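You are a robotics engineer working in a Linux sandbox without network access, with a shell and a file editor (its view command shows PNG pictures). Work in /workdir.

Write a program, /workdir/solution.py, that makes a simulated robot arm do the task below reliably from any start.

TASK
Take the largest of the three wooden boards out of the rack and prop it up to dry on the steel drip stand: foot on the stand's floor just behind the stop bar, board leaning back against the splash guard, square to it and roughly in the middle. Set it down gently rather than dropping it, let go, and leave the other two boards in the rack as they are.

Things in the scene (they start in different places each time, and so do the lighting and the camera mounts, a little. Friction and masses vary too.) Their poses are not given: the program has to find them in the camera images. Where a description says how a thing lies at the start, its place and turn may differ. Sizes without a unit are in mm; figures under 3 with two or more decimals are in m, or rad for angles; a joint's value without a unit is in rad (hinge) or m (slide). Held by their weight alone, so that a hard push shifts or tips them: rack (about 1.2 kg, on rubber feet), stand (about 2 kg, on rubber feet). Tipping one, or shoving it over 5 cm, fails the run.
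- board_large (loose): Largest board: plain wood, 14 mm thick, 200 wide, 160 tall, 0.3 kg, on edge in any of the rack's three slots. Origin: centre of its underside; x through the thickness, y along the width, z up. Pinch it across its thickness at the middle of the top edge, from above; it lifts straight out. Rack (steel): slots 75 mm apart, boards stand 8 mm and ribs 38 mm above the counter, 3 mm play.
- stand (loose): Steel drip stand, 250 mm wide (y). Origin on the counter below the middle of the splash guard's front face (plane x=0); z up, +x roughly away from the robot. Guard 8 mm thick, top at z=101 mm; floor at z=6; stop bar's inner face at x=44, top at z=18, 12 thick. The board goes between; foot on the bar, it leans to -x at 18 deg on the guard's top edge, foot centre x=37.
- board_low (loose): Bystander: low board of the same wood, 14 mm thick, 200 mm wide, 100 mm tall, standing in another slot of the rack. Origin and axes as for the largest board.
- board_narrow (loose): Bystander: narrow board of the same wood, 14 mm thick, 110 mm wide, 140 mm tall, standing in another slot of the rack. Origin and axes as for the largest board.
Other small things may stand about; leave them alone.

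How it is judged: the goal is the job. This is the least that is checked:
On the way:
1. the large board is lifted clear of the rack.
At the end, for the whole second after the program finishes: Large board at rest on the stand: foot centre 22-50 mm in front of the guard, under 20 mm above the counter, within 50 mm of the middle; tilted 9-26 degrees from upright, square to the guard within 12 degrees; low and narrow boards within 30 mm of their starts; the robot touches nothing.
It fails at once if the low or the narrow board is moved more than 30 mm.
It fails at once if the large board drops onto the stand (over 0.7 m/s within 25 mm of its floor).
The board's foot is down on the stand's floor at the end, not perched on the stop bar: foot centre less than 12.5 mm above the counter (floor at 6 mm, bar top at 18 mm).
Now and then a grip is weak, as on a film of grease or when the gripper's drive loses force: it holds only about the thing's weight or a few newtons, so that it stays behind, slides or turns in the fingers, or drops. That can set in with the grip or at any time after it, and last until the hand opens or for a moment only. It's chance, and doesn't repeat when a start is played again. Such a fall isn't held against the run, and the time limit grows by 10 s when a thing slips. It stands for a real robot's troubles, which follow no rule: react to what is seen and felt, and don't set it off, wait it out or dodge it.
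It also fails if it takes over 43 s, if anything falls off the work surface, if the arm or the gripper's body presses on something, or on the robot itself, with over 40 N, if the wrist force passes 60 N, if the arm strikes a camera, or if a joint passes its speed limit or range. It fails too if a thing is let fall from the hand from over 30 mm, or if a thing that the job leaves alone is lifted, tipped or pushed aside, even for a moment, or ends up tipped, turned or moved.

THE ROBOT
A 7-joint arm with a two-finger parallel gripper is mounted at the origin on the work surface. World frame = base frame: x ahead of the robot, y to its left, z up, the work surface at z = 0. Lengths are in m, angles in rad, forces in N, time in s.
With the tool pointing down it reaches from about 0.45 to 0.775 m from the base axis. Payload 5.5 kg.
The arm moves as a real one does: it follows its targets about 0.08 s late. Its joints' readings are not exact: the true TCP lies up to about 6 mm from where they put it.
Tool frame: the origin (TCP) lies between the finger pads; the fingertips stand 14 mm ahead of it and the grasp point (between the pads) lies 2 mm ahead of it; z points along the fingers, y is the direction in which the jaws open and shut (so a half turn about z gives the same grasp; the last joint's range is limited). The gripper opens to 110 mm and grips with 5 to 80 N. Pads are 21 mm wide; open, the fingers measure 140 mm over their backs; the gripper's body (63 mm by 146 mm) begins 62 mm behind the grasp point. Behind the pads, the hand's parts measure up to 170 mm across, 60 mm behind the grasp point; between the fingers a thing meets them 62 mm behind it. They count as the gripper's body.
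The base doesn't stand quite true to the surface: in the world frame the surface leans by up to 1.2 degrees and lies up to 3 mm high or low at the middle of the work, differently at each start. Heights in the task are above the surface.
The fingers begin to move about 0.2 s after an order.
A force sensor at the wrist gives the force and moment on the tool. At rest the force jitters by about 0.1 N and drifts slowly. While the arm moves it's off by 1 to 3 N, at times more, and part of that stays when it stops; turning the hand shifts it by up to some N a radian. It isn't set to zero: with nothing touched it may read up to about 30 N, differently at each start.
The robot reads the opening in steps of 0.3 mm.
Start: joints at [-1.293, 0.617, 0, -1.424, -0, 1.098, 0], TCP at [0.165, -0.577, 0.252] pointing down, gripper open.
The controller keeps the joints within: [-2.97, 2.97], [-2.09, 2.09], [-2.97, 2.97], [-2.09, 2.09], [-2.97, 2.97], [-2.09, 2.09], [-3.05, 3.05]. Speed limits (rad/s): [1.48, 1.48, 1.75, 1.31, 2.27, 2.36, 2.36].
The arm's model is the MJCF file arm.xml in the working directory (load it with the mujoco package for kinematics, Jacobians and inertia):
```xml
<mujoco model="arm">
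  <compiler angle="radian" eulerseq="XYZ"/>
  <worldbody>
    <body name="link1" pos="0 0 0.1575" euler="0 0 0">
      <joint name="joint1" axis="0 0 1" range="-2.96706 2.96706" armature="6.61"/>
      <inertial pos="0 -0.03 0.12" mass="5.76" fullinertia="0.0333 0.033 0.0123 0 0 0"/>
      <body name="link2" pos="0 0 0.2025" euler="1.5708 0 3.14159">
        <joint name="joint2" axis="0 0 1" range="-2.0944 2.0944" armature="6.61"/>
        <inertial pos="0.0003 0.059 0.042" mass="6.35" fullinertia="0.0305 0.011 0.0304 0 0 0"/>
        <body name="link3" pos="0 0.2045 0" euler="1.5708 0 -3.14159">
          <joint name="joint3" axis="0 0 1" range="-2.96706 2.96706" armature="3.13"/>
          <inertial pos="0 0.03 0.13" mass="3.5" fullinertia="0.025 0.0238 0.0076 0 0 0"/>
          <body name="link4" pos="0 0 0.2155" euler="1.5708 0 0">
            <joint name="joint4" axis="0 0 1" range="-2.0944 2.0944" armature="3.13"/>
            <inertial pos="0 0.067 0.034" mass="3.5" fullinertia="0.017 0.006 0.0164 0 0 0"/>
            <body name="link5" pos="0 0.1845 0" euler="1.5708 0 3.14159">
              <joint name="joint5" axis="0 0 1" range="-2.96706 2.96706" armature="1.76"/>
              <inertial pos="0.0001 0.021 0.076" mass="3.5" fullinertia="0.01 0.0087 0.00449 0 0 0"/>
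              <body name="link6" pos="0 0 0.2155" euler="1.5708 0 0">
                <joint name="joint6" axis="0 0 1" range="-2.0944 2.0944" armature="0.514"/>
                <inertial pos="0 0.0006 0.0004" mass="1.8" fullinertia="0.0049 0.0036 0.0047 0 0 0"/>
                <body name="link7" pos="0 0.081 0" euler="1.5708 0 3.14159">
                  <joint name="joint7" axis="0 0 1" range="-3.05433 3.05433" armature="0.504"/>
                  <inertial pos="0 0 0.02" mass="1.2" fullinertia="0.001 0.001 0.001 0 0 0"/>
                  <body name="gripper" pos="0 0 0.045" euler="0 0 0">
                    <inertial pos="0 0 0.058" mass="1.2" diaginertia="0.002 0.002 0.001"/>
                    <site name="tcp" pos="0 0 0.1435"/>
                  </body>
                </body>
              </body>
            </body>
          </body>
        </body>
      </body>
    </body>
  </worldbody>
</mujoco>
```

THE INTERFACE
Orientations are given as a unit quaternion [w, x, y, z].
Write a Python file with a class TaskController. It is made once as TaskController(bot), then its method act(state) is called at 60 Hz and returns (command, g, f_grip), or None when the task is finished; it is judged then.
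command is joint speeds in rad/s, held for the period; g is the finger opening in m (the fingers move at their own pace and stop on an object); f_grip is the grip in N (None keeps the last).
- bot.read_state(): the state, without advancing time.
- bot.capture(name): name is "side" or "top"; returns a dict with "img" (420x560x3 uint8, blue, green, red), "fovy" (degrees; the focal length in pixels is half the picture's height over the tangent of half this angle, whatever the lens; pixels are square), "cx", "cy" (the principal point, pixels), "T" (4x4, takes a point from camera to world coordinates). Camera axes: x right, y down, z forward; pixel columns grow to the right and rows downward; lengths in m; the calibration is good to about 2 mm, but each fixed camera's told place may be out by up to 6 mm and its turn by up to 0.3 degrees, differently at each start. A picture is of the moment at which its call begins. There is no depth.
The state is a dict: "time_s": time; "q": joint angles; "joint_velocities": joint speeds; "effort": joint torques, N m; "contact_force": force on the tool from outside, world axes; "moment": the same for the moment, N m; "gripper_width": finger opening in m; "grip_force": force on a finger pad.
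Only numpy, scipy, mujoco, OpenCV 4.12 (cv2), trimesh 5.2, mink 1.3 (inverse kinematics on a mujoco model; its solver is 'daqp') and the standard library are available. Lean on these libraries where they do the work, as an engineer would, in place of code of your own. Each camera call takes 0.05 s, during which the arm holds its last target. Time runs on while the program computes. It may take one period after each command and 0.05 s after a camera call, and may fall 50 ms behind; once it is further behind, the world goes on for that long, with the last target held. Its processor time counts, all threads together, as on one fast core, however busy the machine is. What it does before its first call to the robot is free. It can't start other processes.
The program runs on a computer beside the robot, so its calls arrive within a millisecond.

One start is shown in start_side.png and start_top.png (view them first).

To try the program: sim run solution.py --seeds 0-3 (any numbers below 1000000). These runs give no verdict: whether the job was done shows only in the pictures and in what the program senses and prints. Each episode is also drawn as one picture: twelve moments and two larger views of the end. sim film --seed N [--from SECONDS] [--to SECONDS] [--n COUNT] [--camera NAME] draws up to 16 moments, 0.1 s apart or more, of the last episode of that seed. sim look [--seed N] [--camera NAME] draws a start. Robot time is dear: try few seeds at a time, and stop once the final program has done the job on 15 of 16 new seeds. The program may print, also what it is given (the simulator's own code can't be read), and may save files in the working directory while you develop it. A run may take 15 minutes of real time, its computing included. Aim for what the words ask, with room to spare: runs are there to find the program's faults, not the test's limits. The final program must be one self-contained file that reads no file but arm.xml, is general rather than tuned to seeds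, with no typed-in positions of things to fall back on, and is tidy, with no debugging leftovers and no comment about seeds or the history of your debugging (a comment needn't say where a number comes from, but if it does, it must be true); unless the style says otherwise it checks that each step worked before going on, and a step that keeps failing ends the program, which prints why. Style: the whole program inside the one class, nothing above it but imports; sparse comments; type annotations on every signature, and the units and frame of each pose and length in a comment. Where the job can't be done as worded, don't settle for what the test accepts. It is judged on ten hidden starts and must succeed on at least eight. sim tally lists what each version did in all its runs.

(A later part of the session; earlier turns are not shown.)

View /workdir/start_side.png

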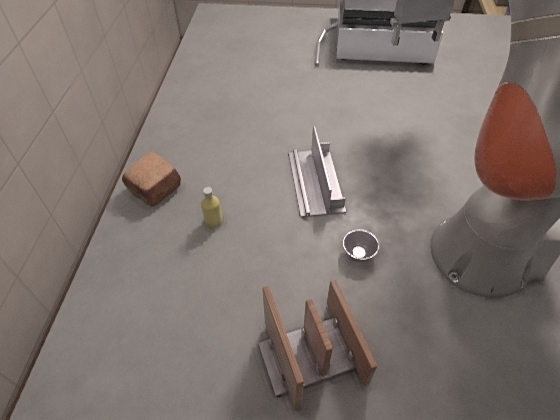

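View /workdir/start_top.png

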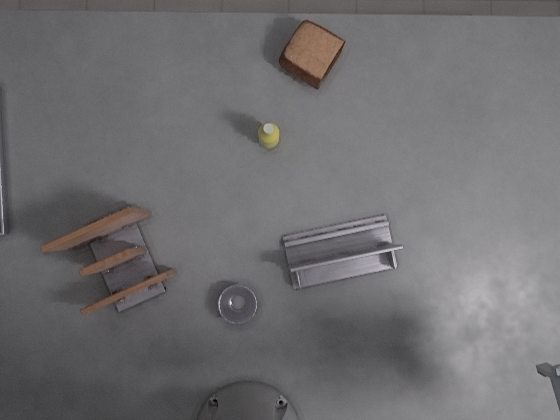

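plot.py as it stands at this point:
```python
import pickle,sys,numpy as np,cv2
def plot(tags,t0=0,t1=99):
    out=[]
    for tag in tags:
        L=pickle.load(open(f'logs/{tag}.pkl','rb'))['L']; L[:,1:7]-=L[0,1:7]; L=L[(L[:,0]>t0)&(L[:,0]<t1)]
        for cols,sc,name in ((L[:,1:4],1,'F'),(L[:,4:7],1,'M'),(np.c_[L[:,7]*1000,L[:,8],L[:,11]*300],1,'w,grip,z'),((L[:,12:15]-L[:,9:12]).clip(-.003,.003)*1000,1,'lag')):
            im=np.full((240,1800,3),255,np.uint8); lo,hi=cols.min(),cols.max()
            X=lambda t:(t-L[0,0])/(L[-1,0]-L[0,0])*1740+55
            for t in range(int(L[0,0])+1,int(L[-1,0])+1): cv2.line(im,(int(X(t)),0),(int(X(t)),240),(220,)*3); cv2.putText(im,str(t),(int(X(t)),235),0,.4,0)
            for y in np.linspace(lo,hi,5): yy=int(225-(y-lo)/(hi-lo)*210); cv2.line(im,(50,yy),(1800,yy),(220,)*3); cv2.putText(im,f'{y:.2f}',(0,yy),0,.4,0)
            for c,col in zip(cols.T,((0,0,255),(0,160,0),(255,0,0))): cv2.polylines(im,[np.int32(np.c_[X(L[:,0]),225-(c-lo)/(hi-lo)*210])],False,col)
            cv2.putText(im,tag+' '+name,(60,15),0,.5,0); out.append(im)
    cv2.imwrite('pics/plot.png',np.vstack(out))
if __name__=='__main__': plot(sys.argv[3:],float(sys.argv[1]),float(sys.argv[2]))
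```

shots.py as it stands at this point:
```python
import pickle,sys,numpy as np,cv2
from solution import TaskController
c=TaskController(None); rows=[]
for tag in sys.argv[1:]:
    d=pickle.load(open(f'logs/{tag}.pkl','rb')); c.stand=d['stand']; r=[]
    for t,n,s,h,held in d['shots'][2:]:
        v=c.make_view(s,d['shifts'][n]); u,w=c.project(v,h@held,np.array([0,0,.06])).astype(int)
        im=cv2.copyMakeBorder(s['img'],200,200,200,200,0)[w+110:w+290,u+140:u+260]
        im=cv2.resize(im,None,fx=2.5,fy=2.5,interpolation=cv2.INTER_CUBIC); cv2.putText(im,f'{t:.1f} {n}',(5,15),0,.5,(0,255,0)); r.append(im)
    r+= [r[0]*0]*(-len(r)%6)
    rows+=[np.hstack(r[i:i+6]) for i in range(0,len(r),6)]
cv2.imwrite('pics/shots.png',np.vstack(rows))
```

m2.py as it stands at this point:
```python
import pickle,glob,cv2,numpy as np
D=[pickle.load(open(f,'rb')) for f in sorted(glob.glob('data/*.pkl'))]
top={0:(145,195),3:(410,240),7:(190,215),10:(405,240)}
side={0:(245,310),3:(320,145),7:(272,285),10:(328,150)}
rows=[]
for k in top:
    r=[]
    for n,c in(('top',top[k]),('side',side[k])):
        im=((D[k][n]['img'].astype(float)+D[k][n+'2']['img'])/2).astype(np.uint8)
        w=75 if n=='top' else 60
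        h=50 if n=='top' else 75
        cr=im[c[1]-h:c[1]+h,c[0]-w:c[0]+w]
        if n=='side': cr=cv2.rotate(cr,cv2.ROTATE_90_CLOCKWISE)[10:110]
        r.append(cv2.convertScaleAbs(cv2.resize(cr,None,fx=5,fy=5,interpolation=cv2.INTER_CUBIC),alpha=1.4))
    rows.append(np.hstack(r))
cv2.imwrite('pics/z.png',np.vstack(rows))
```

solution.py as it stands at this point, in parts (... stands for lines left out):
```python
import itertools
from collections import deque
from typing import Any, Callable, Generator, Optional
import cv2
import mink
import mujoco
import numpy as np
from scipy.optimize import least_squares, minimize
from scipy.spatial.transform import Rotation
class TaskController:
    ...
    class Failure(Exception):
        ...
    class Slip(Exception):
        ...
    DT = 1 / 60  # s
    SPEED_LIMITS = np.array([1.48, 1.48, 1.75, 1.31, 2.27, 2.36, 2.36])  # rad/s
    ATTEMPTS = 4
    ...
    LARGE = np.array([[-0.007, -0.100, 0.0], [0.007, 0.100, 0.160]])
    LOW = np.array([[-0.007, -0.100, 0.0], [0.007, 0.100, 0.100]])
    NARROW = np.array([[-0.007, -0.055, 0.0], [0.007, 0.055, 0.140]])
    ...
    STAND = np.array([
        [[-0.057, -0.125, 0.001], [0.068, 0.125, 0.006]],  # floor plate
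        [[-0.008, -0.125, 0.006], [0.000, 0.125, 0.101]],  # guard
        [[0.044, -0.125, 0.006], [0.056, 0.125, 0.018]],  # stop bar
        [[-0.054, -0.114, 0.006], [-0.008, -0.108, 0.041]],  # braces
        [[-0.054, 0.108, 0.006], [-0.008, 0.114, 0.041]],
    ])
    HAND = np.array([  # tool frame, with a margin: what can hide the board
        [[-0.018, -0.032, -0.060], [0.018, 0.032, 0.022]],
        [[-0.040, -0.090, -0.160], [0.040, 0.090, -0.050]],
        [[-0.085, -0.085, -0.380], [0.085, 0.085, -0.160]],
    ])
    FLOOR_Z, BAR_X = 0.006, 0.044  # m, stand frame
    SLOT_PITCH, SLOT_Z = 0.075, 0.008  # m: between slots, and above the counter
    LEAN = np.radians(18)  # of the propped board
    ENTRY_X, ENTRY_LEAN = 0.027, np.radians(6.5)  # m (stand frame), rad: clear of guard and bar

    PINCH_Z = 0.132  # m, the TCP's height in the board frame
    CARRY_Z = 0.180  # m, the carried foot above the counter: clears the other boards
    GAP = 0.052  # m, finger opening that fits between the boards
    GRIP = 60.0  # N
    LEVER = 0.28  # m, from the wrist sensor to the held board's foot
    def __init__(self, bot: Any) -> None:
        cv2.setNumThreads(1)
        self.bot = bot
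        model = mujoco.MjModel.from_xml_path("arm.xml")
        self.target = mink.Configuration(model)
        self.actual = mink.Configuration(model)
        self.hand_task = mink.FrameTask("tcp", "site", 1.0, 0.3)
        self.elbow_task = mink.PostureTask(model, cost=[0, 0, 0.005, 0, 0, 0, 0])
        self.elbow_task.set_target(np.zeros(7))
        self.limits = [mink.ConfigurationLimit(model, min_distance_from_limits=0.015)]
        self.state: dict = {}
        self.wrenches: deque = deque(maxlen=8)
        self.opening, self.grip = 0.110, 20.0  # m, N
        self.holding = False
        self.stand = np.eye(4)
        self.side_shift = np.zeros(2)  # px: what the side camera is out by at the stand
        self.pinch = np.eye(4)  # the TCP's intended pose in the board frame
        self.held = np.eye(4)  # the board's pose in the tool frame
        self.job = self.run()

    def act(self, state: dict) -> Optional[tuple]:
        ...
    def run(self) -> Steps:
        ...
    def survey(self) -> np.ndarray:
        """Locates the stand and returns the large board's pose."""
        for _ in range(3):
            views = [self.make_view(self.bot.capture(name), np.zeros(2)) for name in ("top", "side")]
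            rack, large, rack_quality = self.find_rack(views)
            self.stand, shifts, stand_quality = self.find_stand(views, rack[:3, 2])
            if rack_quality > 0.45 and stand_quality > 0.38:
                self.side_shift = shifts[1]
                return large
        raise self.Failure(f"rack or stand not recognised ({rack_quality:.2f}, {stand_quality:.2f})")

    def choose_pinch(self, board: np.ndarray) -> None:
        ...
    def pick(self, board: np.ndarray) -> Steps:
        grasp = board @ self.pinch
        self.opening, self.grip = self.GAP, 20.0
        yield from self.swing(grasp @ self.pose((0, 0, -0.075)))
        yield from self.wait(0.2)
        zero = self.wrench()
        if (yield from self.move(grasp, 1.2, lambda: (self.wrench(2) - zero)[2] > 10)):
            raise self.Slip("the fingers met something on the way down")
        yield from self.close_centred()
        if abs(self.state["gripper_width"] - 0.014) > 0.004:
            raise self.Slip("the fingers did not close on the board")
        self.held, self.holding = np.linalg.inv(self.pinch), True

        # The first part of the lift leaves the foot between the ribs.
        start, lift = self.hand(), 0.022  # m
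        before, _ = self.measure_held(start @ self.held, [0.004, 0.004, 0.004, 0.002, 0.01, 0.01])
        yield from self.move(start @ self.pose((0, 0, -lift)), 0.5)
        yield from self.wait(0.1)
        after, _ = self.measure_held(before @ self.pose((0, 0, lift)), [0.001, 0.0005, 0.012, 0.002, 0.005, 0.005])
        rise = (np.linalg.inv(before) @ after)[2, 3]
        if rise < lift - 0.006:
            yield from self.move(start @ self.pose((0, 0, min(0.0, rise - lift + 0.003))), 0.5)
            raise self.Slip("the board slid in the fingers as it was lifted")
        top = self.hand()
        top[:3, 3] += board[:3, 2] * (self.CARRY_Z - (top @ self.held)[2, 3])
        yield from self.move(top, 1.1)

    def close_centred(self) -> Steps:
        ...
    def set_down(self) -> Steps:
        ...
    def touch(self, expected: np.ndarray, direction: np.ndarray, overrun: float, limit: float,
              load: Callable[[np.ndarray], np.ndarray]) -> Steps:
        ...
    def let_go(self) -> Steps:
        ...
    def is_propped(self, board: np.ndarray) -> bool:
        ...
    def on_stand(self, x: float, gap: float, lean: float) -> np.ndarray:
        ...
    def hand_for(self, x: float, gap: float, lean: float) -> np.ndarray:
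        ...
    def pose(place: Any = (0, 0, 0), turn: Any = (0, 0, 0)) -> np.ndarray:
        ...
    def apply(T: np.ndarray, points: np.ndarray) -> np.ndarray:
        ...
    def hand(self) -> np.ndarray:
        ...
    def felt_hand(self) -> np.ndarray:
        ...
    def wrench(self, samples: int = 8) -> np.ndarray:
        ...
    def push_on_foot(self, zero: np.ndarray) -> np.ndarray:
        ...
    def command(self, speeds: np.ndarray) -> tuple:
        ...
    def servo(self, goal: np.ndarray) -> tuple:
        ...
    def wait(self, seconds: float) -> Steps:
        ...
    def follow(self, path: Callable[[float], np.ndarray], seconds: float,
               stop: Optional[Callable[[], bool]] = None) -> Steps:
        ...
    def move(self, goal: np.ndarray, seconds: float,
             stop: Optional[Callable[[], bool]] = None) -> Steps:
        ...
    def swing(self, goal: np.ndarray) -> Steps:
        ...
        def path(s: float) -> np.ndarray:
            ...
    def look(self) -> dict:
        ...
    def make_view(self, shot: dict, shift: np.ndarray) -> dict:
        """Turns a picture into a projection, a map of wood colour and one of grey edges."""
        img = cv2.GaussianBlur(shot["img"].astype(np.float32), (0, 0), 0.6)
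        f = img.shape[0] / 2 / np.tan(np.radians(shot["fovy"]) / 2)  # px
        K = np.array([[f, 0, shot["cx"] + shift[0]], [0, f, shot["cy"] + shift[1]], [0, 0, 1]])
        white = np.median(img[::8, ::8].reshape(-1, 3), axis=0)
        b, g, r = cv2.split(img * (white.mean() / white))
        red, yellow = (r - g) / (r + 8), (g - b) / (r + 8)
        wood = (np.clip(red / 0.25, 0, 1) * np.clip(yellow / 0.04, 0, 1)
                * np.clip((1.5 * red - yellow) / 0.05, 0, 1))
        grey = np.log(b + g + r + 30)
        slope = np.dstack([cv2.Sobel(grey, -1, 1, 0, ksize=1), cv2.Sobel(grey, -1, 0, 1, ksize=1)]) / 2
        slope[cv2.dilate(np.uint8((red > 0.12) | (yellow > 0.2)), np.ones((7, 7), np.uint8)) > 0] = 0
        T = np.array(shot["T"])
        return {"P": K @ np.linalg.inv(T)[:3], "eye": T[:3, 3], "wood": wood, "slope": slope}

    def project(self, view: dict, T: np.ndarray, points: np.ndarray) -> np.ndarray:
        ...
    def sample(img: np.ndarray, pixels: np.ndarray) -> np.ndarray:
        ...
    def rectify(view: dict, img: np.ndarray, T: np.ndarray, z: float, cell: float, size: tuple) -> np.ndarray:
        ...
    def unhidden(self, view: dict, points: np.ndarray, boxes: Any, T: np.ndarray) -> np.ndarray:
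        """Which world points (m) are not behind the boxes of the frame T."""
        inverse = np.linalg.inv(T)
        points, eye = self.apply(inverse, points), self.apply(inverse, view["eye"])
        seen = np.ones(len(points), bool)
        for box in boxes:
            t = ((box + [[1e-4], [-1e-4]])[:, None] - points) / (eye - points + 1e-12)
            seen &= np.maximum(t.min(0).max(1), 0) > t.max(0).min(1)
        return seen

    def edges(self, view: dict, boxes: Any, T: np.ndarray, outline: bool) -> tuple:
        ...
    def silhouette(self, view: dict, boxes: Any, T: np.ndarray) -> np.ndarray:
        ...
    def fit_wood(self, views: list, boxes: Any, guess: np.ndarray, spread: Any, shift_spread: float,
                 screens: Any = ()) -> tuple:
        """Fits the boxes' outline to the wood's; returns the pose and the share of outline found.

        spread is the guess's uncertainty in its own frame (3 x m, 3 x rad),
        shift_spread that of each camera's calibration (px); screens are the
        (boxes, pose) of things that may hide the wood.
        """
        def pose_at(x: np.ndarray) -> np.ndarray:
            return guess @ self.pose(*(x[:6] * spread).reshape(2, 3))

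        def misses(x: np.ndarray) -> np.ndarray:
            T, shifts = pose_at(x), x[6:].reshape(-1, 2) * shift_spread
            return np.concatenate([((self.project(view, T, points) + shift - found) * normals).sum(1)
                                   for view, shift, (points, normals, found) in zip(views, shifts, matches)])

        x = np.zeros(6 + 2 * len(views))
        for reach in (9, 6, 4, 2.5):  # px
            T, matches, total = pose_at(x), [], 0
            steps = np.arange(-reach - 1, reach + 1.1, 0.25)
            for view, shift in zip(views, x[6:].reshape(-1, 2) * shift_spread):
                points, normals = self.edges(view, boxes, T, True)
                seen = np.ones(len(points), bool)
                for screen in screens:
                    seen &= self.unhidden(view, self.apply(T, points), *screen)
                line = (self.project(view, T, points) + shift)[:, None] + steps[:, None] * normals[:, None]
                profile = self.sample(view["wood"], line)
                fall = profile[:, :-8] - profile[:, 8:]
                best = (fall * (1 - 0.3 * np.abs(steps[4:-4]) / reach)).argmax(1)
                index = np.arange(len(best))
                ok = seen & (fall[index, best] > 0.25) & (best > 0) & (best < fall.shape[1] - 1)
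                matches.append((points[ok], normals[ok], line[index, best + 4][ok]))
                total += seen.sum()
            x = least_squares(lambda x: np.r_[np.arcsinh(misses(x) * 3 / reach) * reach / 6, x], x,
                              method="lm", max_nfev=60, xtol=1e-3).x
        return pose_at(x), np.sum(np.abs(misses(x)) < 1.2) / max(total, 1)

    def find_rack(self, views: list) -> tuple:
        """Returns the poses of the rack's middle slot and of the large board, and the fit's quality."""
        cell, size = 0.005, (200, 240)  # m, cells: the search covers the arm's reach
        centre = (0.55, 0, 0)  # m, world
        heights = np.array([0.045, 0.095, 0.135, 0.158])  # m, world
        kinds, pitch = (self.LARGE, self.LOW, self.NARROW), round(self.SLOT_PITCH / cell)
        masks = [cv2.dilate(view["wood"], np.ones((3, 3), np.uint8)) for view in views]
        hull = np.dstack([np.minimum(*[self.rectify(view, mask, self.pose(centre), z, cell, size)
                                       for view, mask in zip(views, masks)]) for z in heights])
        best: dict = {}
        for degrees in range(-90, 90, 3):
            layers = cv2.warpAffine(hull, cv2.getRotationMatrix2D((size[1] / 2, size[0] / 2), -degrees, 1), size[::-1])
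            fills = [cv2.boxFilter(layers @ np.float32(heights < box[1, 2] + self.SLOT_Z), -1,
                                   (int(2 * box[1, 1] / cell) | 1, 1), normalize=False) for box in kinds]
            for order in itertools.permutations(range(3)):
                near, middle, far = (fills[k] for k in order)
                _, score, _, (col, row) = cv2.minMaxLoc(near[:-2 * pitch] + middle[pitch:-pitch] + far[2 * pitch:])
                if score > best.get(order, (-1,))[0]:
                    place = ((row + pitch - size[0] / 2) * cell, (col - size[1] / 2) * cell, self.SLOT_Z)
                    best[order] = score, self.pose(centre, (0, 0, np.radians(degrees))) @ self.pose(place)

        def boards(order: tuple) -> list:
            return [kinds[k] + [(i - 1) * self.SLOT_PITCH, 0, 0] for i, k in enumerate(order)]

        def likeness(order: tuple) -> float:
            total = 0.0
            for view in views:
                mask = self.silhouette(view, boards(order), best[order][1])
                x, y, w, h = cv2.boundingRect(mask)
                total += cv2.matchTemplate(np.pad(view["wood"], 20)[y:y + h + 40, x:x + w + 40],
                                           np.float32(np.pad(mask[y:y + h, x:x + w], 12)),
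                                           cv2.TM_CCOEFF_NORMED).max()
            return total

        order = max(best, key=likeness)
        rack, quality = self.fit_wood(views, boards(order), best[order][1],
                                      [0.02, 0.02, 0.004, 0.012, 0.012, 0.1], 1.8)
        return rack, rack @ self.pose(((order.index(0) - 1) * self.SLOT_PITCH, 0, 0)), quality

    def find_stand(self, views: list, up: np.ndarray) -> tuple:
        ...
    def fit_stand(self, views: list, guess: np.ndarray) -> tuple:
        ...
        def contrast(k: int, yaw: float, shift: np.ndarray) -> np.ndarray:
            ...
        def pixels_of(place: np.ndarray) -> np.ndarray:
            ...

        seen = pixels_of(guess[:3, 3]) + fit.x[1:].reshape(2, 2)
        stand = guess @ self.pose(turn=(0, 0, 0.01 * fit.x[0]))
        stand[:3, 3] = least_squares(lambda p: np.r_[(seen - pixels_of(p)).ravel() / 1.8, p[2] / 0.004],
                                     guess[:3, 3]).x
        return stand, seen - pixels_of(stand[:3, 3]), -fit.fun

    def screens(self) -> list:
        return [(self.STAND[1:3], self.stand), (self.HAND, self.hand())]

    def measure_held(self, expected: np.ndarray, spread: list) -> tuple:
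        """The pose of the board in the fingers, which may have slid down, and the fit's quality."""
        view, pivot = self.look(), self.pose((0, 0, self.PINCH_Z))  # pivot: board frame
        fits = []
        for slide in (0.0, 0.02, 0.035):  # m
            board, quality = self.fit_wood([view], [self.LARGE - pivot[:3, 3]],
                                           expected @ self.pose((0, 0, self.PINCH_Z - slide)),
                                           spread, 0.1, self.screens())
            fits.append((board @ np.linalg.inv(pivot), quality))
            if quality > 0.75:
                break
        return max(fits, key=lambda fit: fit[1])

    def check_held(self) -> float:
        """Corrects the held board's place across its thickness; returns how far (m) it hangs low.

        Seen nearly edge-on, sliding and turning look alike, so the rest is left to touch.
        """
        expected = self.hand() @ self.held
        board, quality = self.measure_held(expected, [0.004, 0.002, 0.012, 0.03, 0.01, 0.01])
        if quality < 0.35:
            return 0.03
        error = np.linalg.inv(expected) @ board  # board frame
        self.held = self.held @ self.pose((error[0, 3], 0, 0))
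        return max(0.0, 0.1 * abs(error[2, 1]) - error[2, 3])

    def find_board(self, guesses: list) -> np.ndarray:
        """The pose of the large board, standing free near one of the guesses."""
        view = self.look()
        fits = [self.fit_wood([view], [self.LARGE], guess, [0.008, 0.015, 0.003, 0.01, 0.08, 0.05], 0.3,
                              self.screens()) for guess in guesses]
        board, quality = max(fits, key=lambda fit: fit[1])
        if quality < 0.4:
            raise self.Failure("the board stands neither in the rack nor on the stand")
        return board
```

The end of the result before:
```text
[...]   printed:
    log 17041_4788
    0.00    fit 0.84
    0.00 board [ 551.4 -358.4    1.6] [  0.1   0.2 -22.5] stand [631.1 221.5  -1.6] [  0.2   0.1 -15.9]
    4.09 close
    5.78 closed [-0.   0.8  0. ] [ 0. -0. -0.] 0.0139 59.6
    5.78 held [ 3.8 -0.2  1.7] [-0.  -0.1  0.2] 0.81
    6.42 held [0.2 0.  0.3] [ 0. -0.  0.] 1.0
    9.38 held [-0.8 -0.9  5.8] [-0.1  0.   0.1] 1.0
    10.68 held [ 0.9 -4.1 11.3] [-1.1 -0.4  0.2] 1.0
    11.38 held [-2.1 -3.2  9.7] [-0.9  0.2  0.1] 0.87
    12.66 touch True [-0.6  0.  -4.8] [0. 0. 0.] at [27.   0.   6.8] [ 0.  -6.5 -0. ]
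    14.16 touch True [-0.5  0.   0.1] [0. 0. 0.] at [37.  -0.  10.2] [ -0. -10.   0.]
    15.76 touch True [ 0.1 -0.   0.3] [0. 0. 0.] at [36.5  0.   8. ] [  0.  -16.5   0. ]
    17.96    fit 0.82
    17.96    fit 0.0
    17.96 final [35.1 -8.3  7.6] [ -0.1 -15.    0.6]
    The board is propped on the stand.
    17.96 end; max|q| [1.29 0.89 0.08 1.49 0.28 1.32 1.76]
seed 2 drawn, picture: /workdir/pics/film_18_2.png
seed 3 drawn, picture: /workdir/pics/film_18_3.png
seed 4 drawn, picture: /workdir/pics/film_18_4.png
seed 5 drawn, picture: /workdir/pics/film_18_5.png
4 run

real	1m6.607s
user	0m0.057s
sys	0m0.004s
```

```bash
cd /workdir; python plot.py 0 22 17041_4789 17041_4787;  python shots.py 17041_4789 17041_4787 17041_4788 17041_4784
```

View /workdir/pics/plot.png

View /workdir/pics/shots.png

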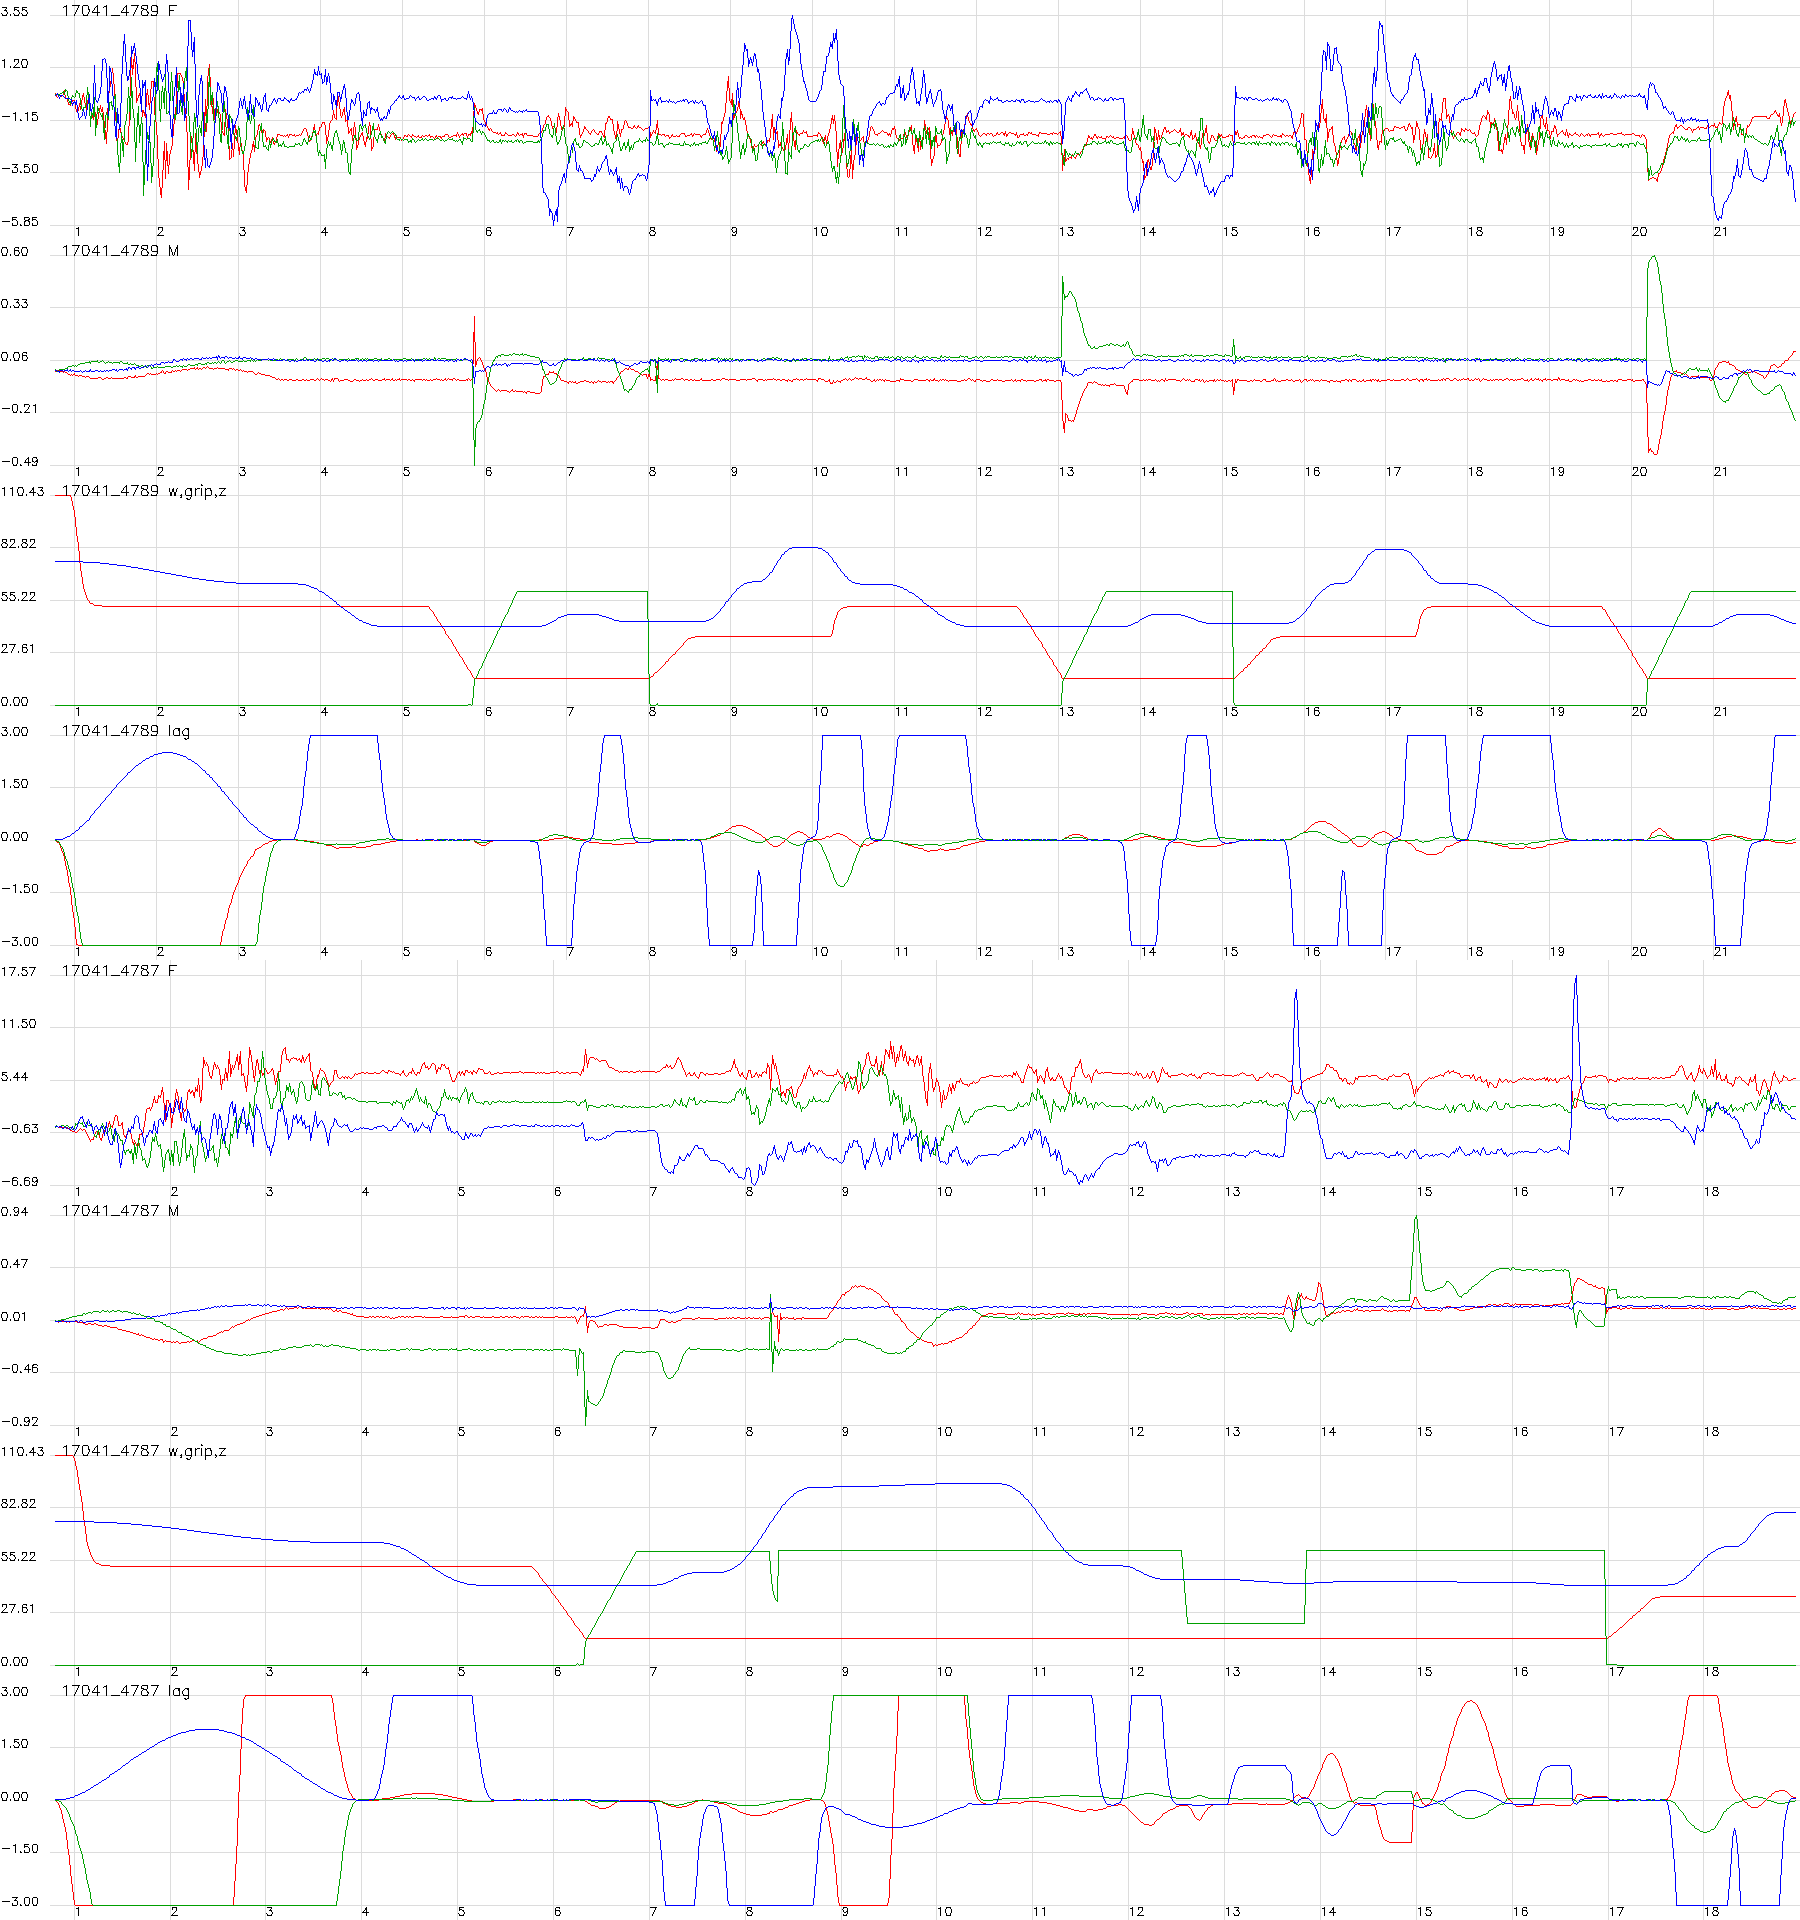

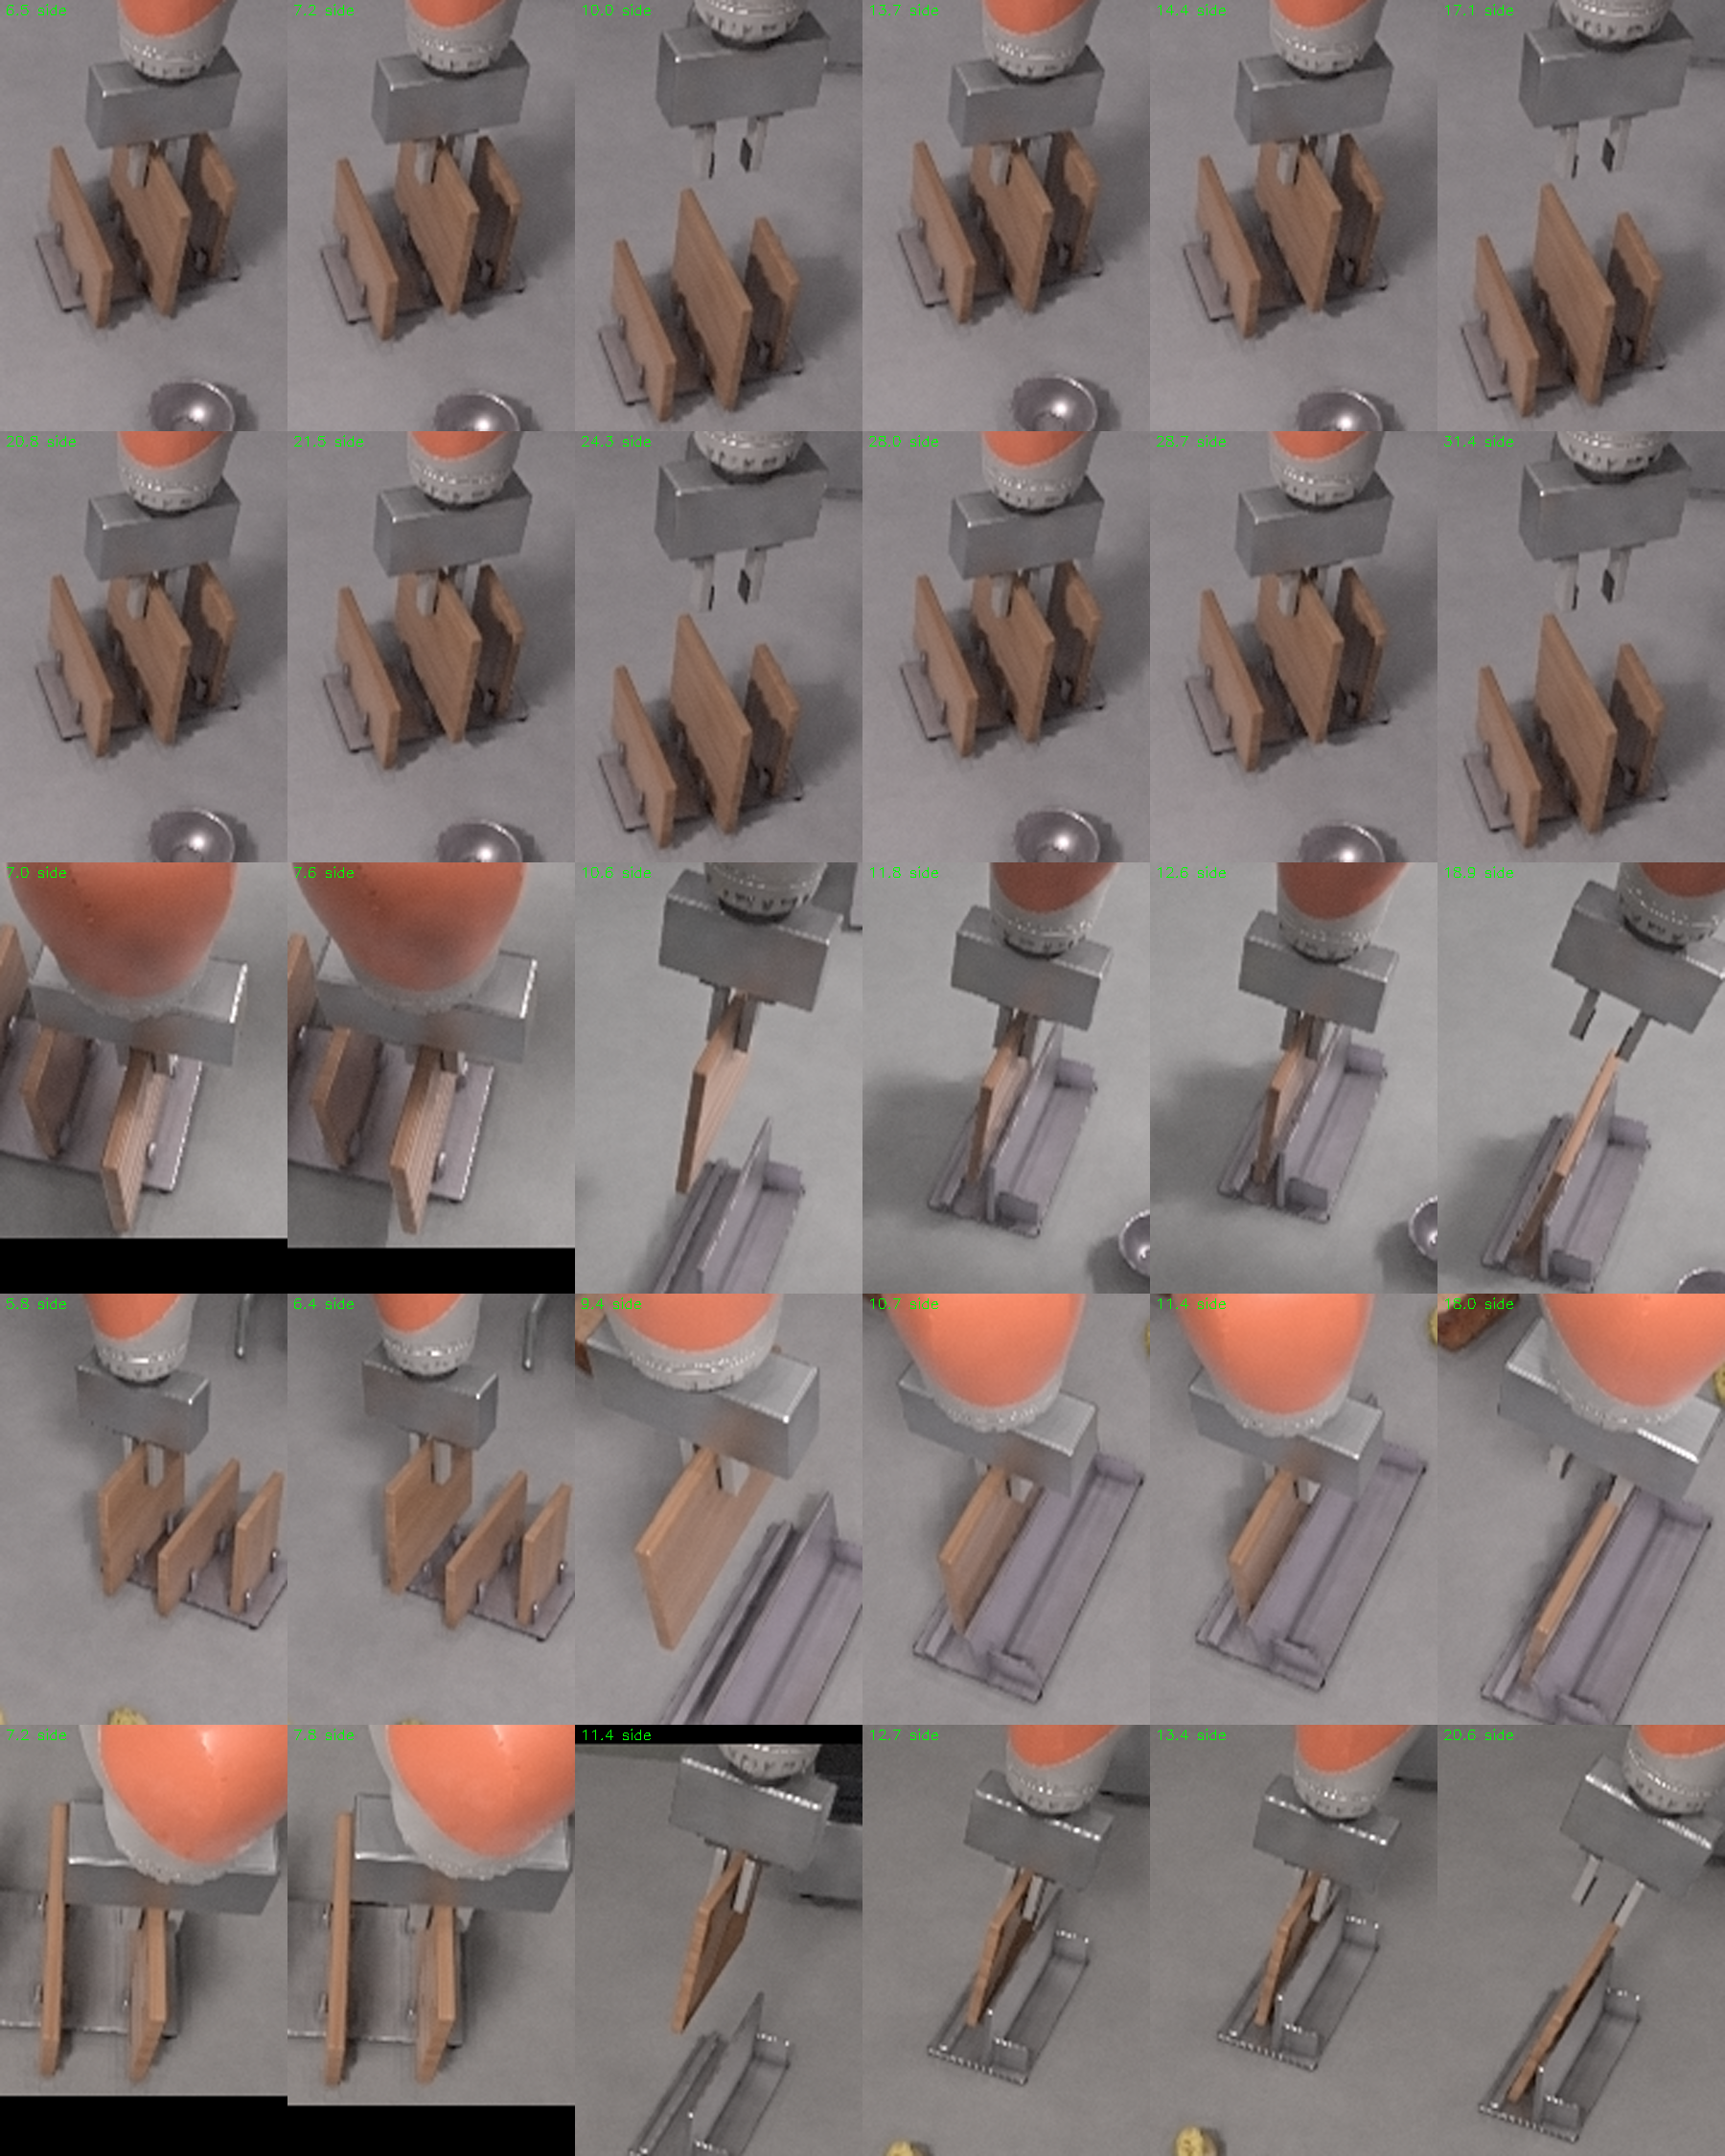

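```bash
cd /workdir; cat > ed2.py <<'E'
s=open('solution.py').read()
def between(a,b,new):
    global s
    i=s.index(a); j=s.index(b,i); s=s[:i]+new+s[j:]
def rep(a,b):
    global s
    assert s.count(a)==1,a; s=s.replace(a,b)
E
cat > e3.py <<'E'
exec(open('ed2.py').read())
rep('''    FLOOR_Z, BAR_X''','''    RACK = np.array([[-0.115, -0.070, -0.010], [0.115, 0.070, 0.012]])  # middle slot's frame: mirrors the wood
    FLOOR_Z, BAR_X''')
rep('''        self.pinch = np.eye(4)''','''        self.rack = np.eye(4)  # the middle slot
        self.bystanders: list = []  # boxes in the rack frame
        self.pinch = np.eye(4)''')
rep('''            rack, large, rack_quality = self.find_rack(views)
            self.stand, shifts, stand_quality = self.find_stand(views, rack[:3, 2])''','''            self.rack, boards, slot, rack_quality = self.find_rack(views)
            self.stand, shifts, stand_quality = self.find_stand(views, self.rack[:3, 2])''')
rep('''                return large
''','''                self.bystanders = boards[:slot] + boards[slot + 1:]
                return self.rack @ self.pose(((slot - 1) * self.SLOT_PITCH, 0, 0))
''')
rep('''"""Returns the poses of the rack's middle slot and of the large board, and the fit's quality."""''','''"""Returns the middle slot's pose, the boards' boxes in it, the large one's slot and the fit's quality."""''')
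rep('''        return rack, rack @ self.pose(((order.index(0) - 1) * self.SLOT_PITCH, 0, 0)), quality''','''        return rack, boards(order), order.index(0), quality''')
rep("screens: Any = ()) -> tuple:","ignore: Optional[np.ndarray] = None) -> tuple:")
rep("; screens are the\n        (boxes, pose) of things that may hide the wood.",". With ignore, a mask\n        of pixels, the outline is not used there, nor where the hand or stand hides it.")
rep('''                seen = np.ones(len(points), bool)
                for screen in screens:
                    seen &= self.unhidden(view, self.apply(T, points), *screen)
                line = (self.project(view, T, points) + shift)[:, None] + steps[:, None] * normals[:, None]
''','''                pixels = self.project(view, T, points) + shift
                seen = np.ones(len(points), bool)
                if ignore is not None:
                    seen = ((self.sample(ignore, pixels) == 0)
                            & self.unhidden(view, self.apply(T, points), self.STAND[1:3], self.stand)
                            & self.unhidden(view, self.apply(T, points), self.HAND, self.hand()))
                line = pixels[:, None] + steps[:, None] * normals[:, None]
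''')
between("    def screens(","    def measure_held(",'''    def rack_mask(self, view: dict) -> np.ndarray:
        mask = self.silhouette(view, self.bystanders + [self.RACK], self.rack)
        return cv2.dilate(mask, np.ones((7, 7), np.uint8))

''')
s=s.replace("self.screens()","self.rack_mask(view)")
rep("/ max(total, 1)","/ max(total, 12)")
open('solution.py','w').write(s)
E
python e3.py; cat solution.py wrap.txt > dev.py
cat > off3.py <<'E'
import pickle,sys,numpy as np,cv2,glob
from solution import TaskController
np.set_printoptions(precision=1,suppress=True)
ims=[]
for f in sorted(glob.glob('logs/*.pkl')):
    d=pickle.load(open(f,'rb')); S=d['shots']; cur={}
    class B:
        def capture(_,n): return cur[n]
    c=TaskController(B()); cur.update({s[1]:s[2] for s in S[:2]}); slot=c.survey()
    for a,b in zip(S[2:],S[3:]):
        if abs((b[3]-a[3])[2,3]-.022)>.002: continue
        cur['side']=a[2]; c.hand=lambda:a[3]
        before,q0=c.measure_held(a[3]@a[4],[0.004, 0.004, 0.004, 0.002, 0.01, 0.01])
        out=[]
        for s in (b,a):
            cur['side']=s[2]; c.hand=lambda:b[3]
            after,q=c.measure_held(before@c.pose((0,0,.022)),[0.001, 0.0005, 0.012, 0.002, 0.005, 0.005])
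            out+=[round((np.linalg.inv(before)@after)[2,3]*1000,1),round(q,2)]
        L=d['L']; w=lambda t:L[(L[:,0]<=t)&(L[:,0]>t-.06),3].mean()
        i=np.argmax(L[:,8]>0); k=np.searchsorted(L[:,0],a[0]-1.2)
        print(f,round(q0,2),np.array(out).tolist(),'weight',round(L[k-8:k,3].mean()-w(b[0]),2))
        v=c.make_view(b[2],c.side_shift); u,w=c.project(v,before,np.array([0,0,.08])).astype(int)
        im=np.dstack([v['wood']*255]*3).astype(np.uint8); im[...,0]|=c.rack_mask(v)*100
        ims.append(cv2.resize(cv2.copyMakeBorder(im,200,200,200,200,0)[w+130:w+270,u+150:u+250],None,fx=3,fy=3))
cv2.imwrite('pics/z.png',np.vstack([np.hstack(ims[:4]),np.hstack(ims[-4:])]))
E
OMP_NUM_THREADS=1 python off3.py
```

View /workdir/pics/z.png

```text
logs/16792_3096.pkl 0.8 [24.2, 0.95, 10.5, 0.84] weight 2.38
logs/16793_3095.pkl 0.75 [24.0, 0.33, 2.5, 0.67] weight 3.2
logs/17041_4784.pkl 0.92 [26.0, 0.75, 16.0, 0.92] weight 3.38
logs/17041_4787.pkl 0.11 [22.0, 0.0, -13.0, 0.18] weight 3.59
logs/17041_4788.pkl 1.0 [22.8, 1.0, 2.8, 1.0] weight 3.45
logs/17041_4789.pkl 1.0 [19.9, 1.0, 4.8, 1.0] weight 3.38
logs/17041_4789.pkl 1.0 [20.0, 1.0, 6.3, 1.0] weight 3.31
logs/17041_4789.pkl 1.0 [21.0, 1.0, 6.0, 0.94] weight 3.4
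logs/17041_4789.pkl 0.94 [20.7, 1.0, 5.7, 1.0] weight 3.69
```

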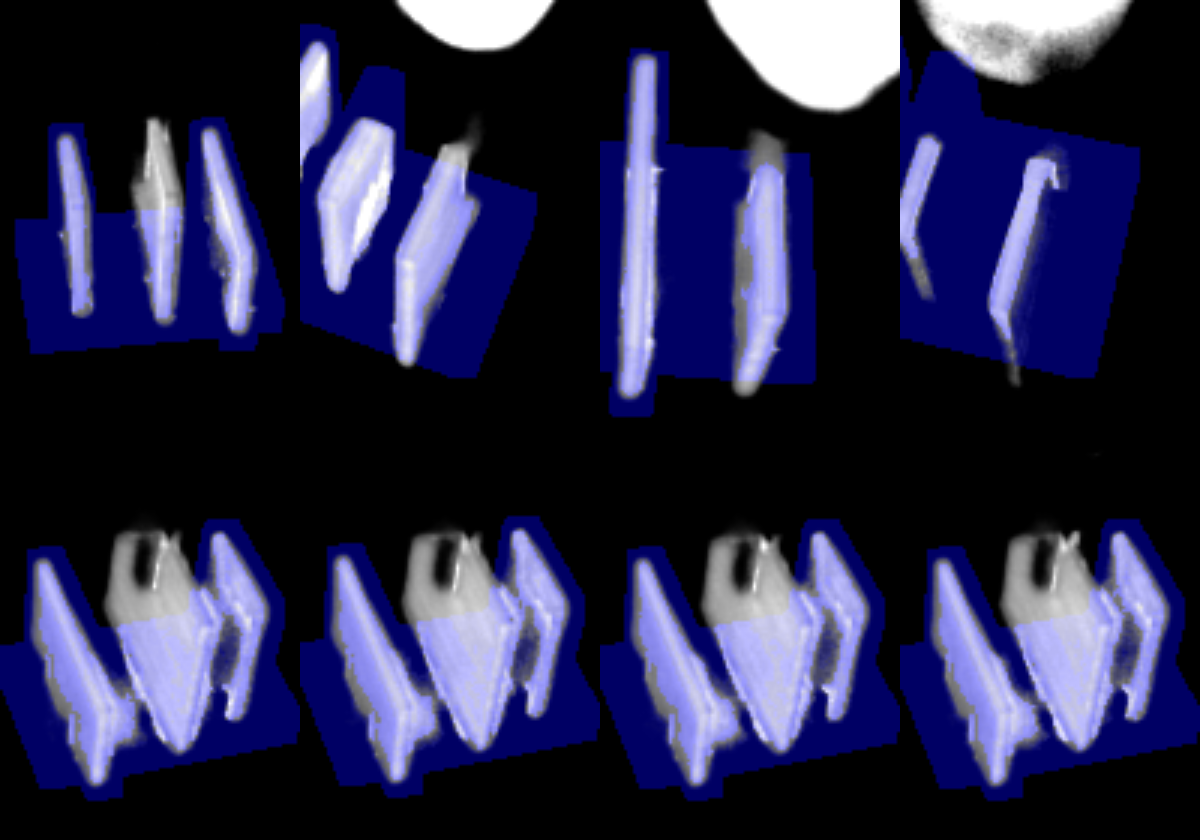

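```bash
cd /workdir; cat > e4.py <<'E'
exec(open('ed2.py').read())
between("    RACK = np","    FLOOR_Z","")
rep("self.bystanders + [self.RACK]","self.bystanders")
s=s.replace("rack_mask","bystander_mask")
rep("np.ones((7, 7), np.uint8))\n\n","np.ones((5, 5), np.uint8))\n\n")
between("        before, _ = self.measure_held","        if rise <",'''        before = self.look()
        yield from self.move(start @ self.pose((0, 0, -lift)), 0.5)
        yield from self.wait(0.12)
        rise = self.measure_rise(before, self.look(), board, lift)
''')
rep("rise < lift - 0.006","rise < lift - 0.007")
rep('''"wood": wood, "slope": slope}''','''"img": img, "wood": wood, "slope": slope}''')
between("    def measure_held(","    def check_held",'''    def measure_rise(self, before: dict, after: dict, board: np.ndarray, lift: float) -> float:
        """How far (m) the board rose between two views, by matching patches along its edges."""
        points, _ = self.edges(before, [self.LARGE], board, False)
        raised = self.apply(board, points + [0, 0, lift])
        points = points[self.unhidden(after, raised, self.HAND, self.hand())
                        & ((points[:, 2] > 0.035) | (np.abs(points[:, 1]) > 0.07))]
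        patch = np.array(list(itertools.product(range(-2, 3), repeat=2)))[:, None]  # px

        def patches(view: dict, rise: float) -> np.ndarray:
            values = self.sample(view["img"], self.project(view, board, points + [0, 0, rise]) + patch)
            return values - values.mean(0)

        reference = patches(before, 0.0)
        return min(np.arange(0.0, lift + 0.005, 0.001),
                   key=lambda rise: np.abs(patches(after, rise) - reference).mean())

    def measure_held(self, expected: np.ndarray) -> tuple:
        """The pose of the board in the fingers, which may have slid down, and the fit's quality."""
        view, pivot = self.look(), self.pose((0, 0, self.PINCH_Z))  # pivot: board frame
        fits = []
        for slide in (0.0, 0.02, 0.035):  # m
            board, quality = self.fit_wood([view], [self.LARGE - pivot[:3, 3]],
                                           expected @ self.pose((0, 0, self.PINCH_Z - slide)),
                                           [0.004, 0.002, 0.012, 0.03, 0.01, 0.01], 0.1, self.bystander_mask(view))
            fits.append((board @ np.linalg.inv(pivot), quality))
            if quality > 0.75:
                break
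        return max(fits, key=lambda fit: fit[1])

''')
rep("self.measure_held(expected, [0.004, 0.002, 0.012, 0.03, 0.01, 0.01])","self.measure_held(expected)")
open('solution.py','w').write(s)
E
python e4.py; cat >> wrap.txt <<'E'
    def measure_rise(self,*a):
        r=super().measure_rise(*a); self.P("rise",round(r*1000)); return r
E
cat solution.py wrap.txt > dev.py
cat > off3.py <<'E'
import pickle,sys,numpy as np,cv2,glob
from solution import TaskController
for f in sorted(glob.glob('logs/*.pkl')):
    d=pickle.load(open(f,'rb')); S=d['shots']; cur={}
    class B:
        def capture(_,n): return cur[n]
    c=TaskController(B()); cur.update({s[1]:s[2] for s in S[:2]}); slot=c.survey()
    for a,b in zip(S[2:],S[3:]):
        if abs((b[3]-a[3])[2,3]-.022)>.002: continue
        c.hand=lambda:b[3]; va,vb=[c.make_view(s[2],c.side_shift) for s in (a,b)]
        print(f,c.measure_rise(va,vb,slot,.022),c.measure_rise(c.make_view(S[1][2],c.side_shift),va,slot,.022))
E
OMP_NUM_THREADS=1 python off3.py
```

```text
logs/16792_3096.pkl 0.023 0.0
logs/16793_3095.pkl 0.021 0.0
logs/17041_4784.pkl 0.023 0.0
logs/17041_4787.pkl 0.022 0.001
logs/17041_4788.pkl 0.02 0.0
logs/17041_4789.pkl 0.022 0.003
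logs/17041_4789.pkl 0.022 0.002
logs/17041_4789.pkl 0.022 0.003
logs/17041_4789.pkl 0.022 0.004
```

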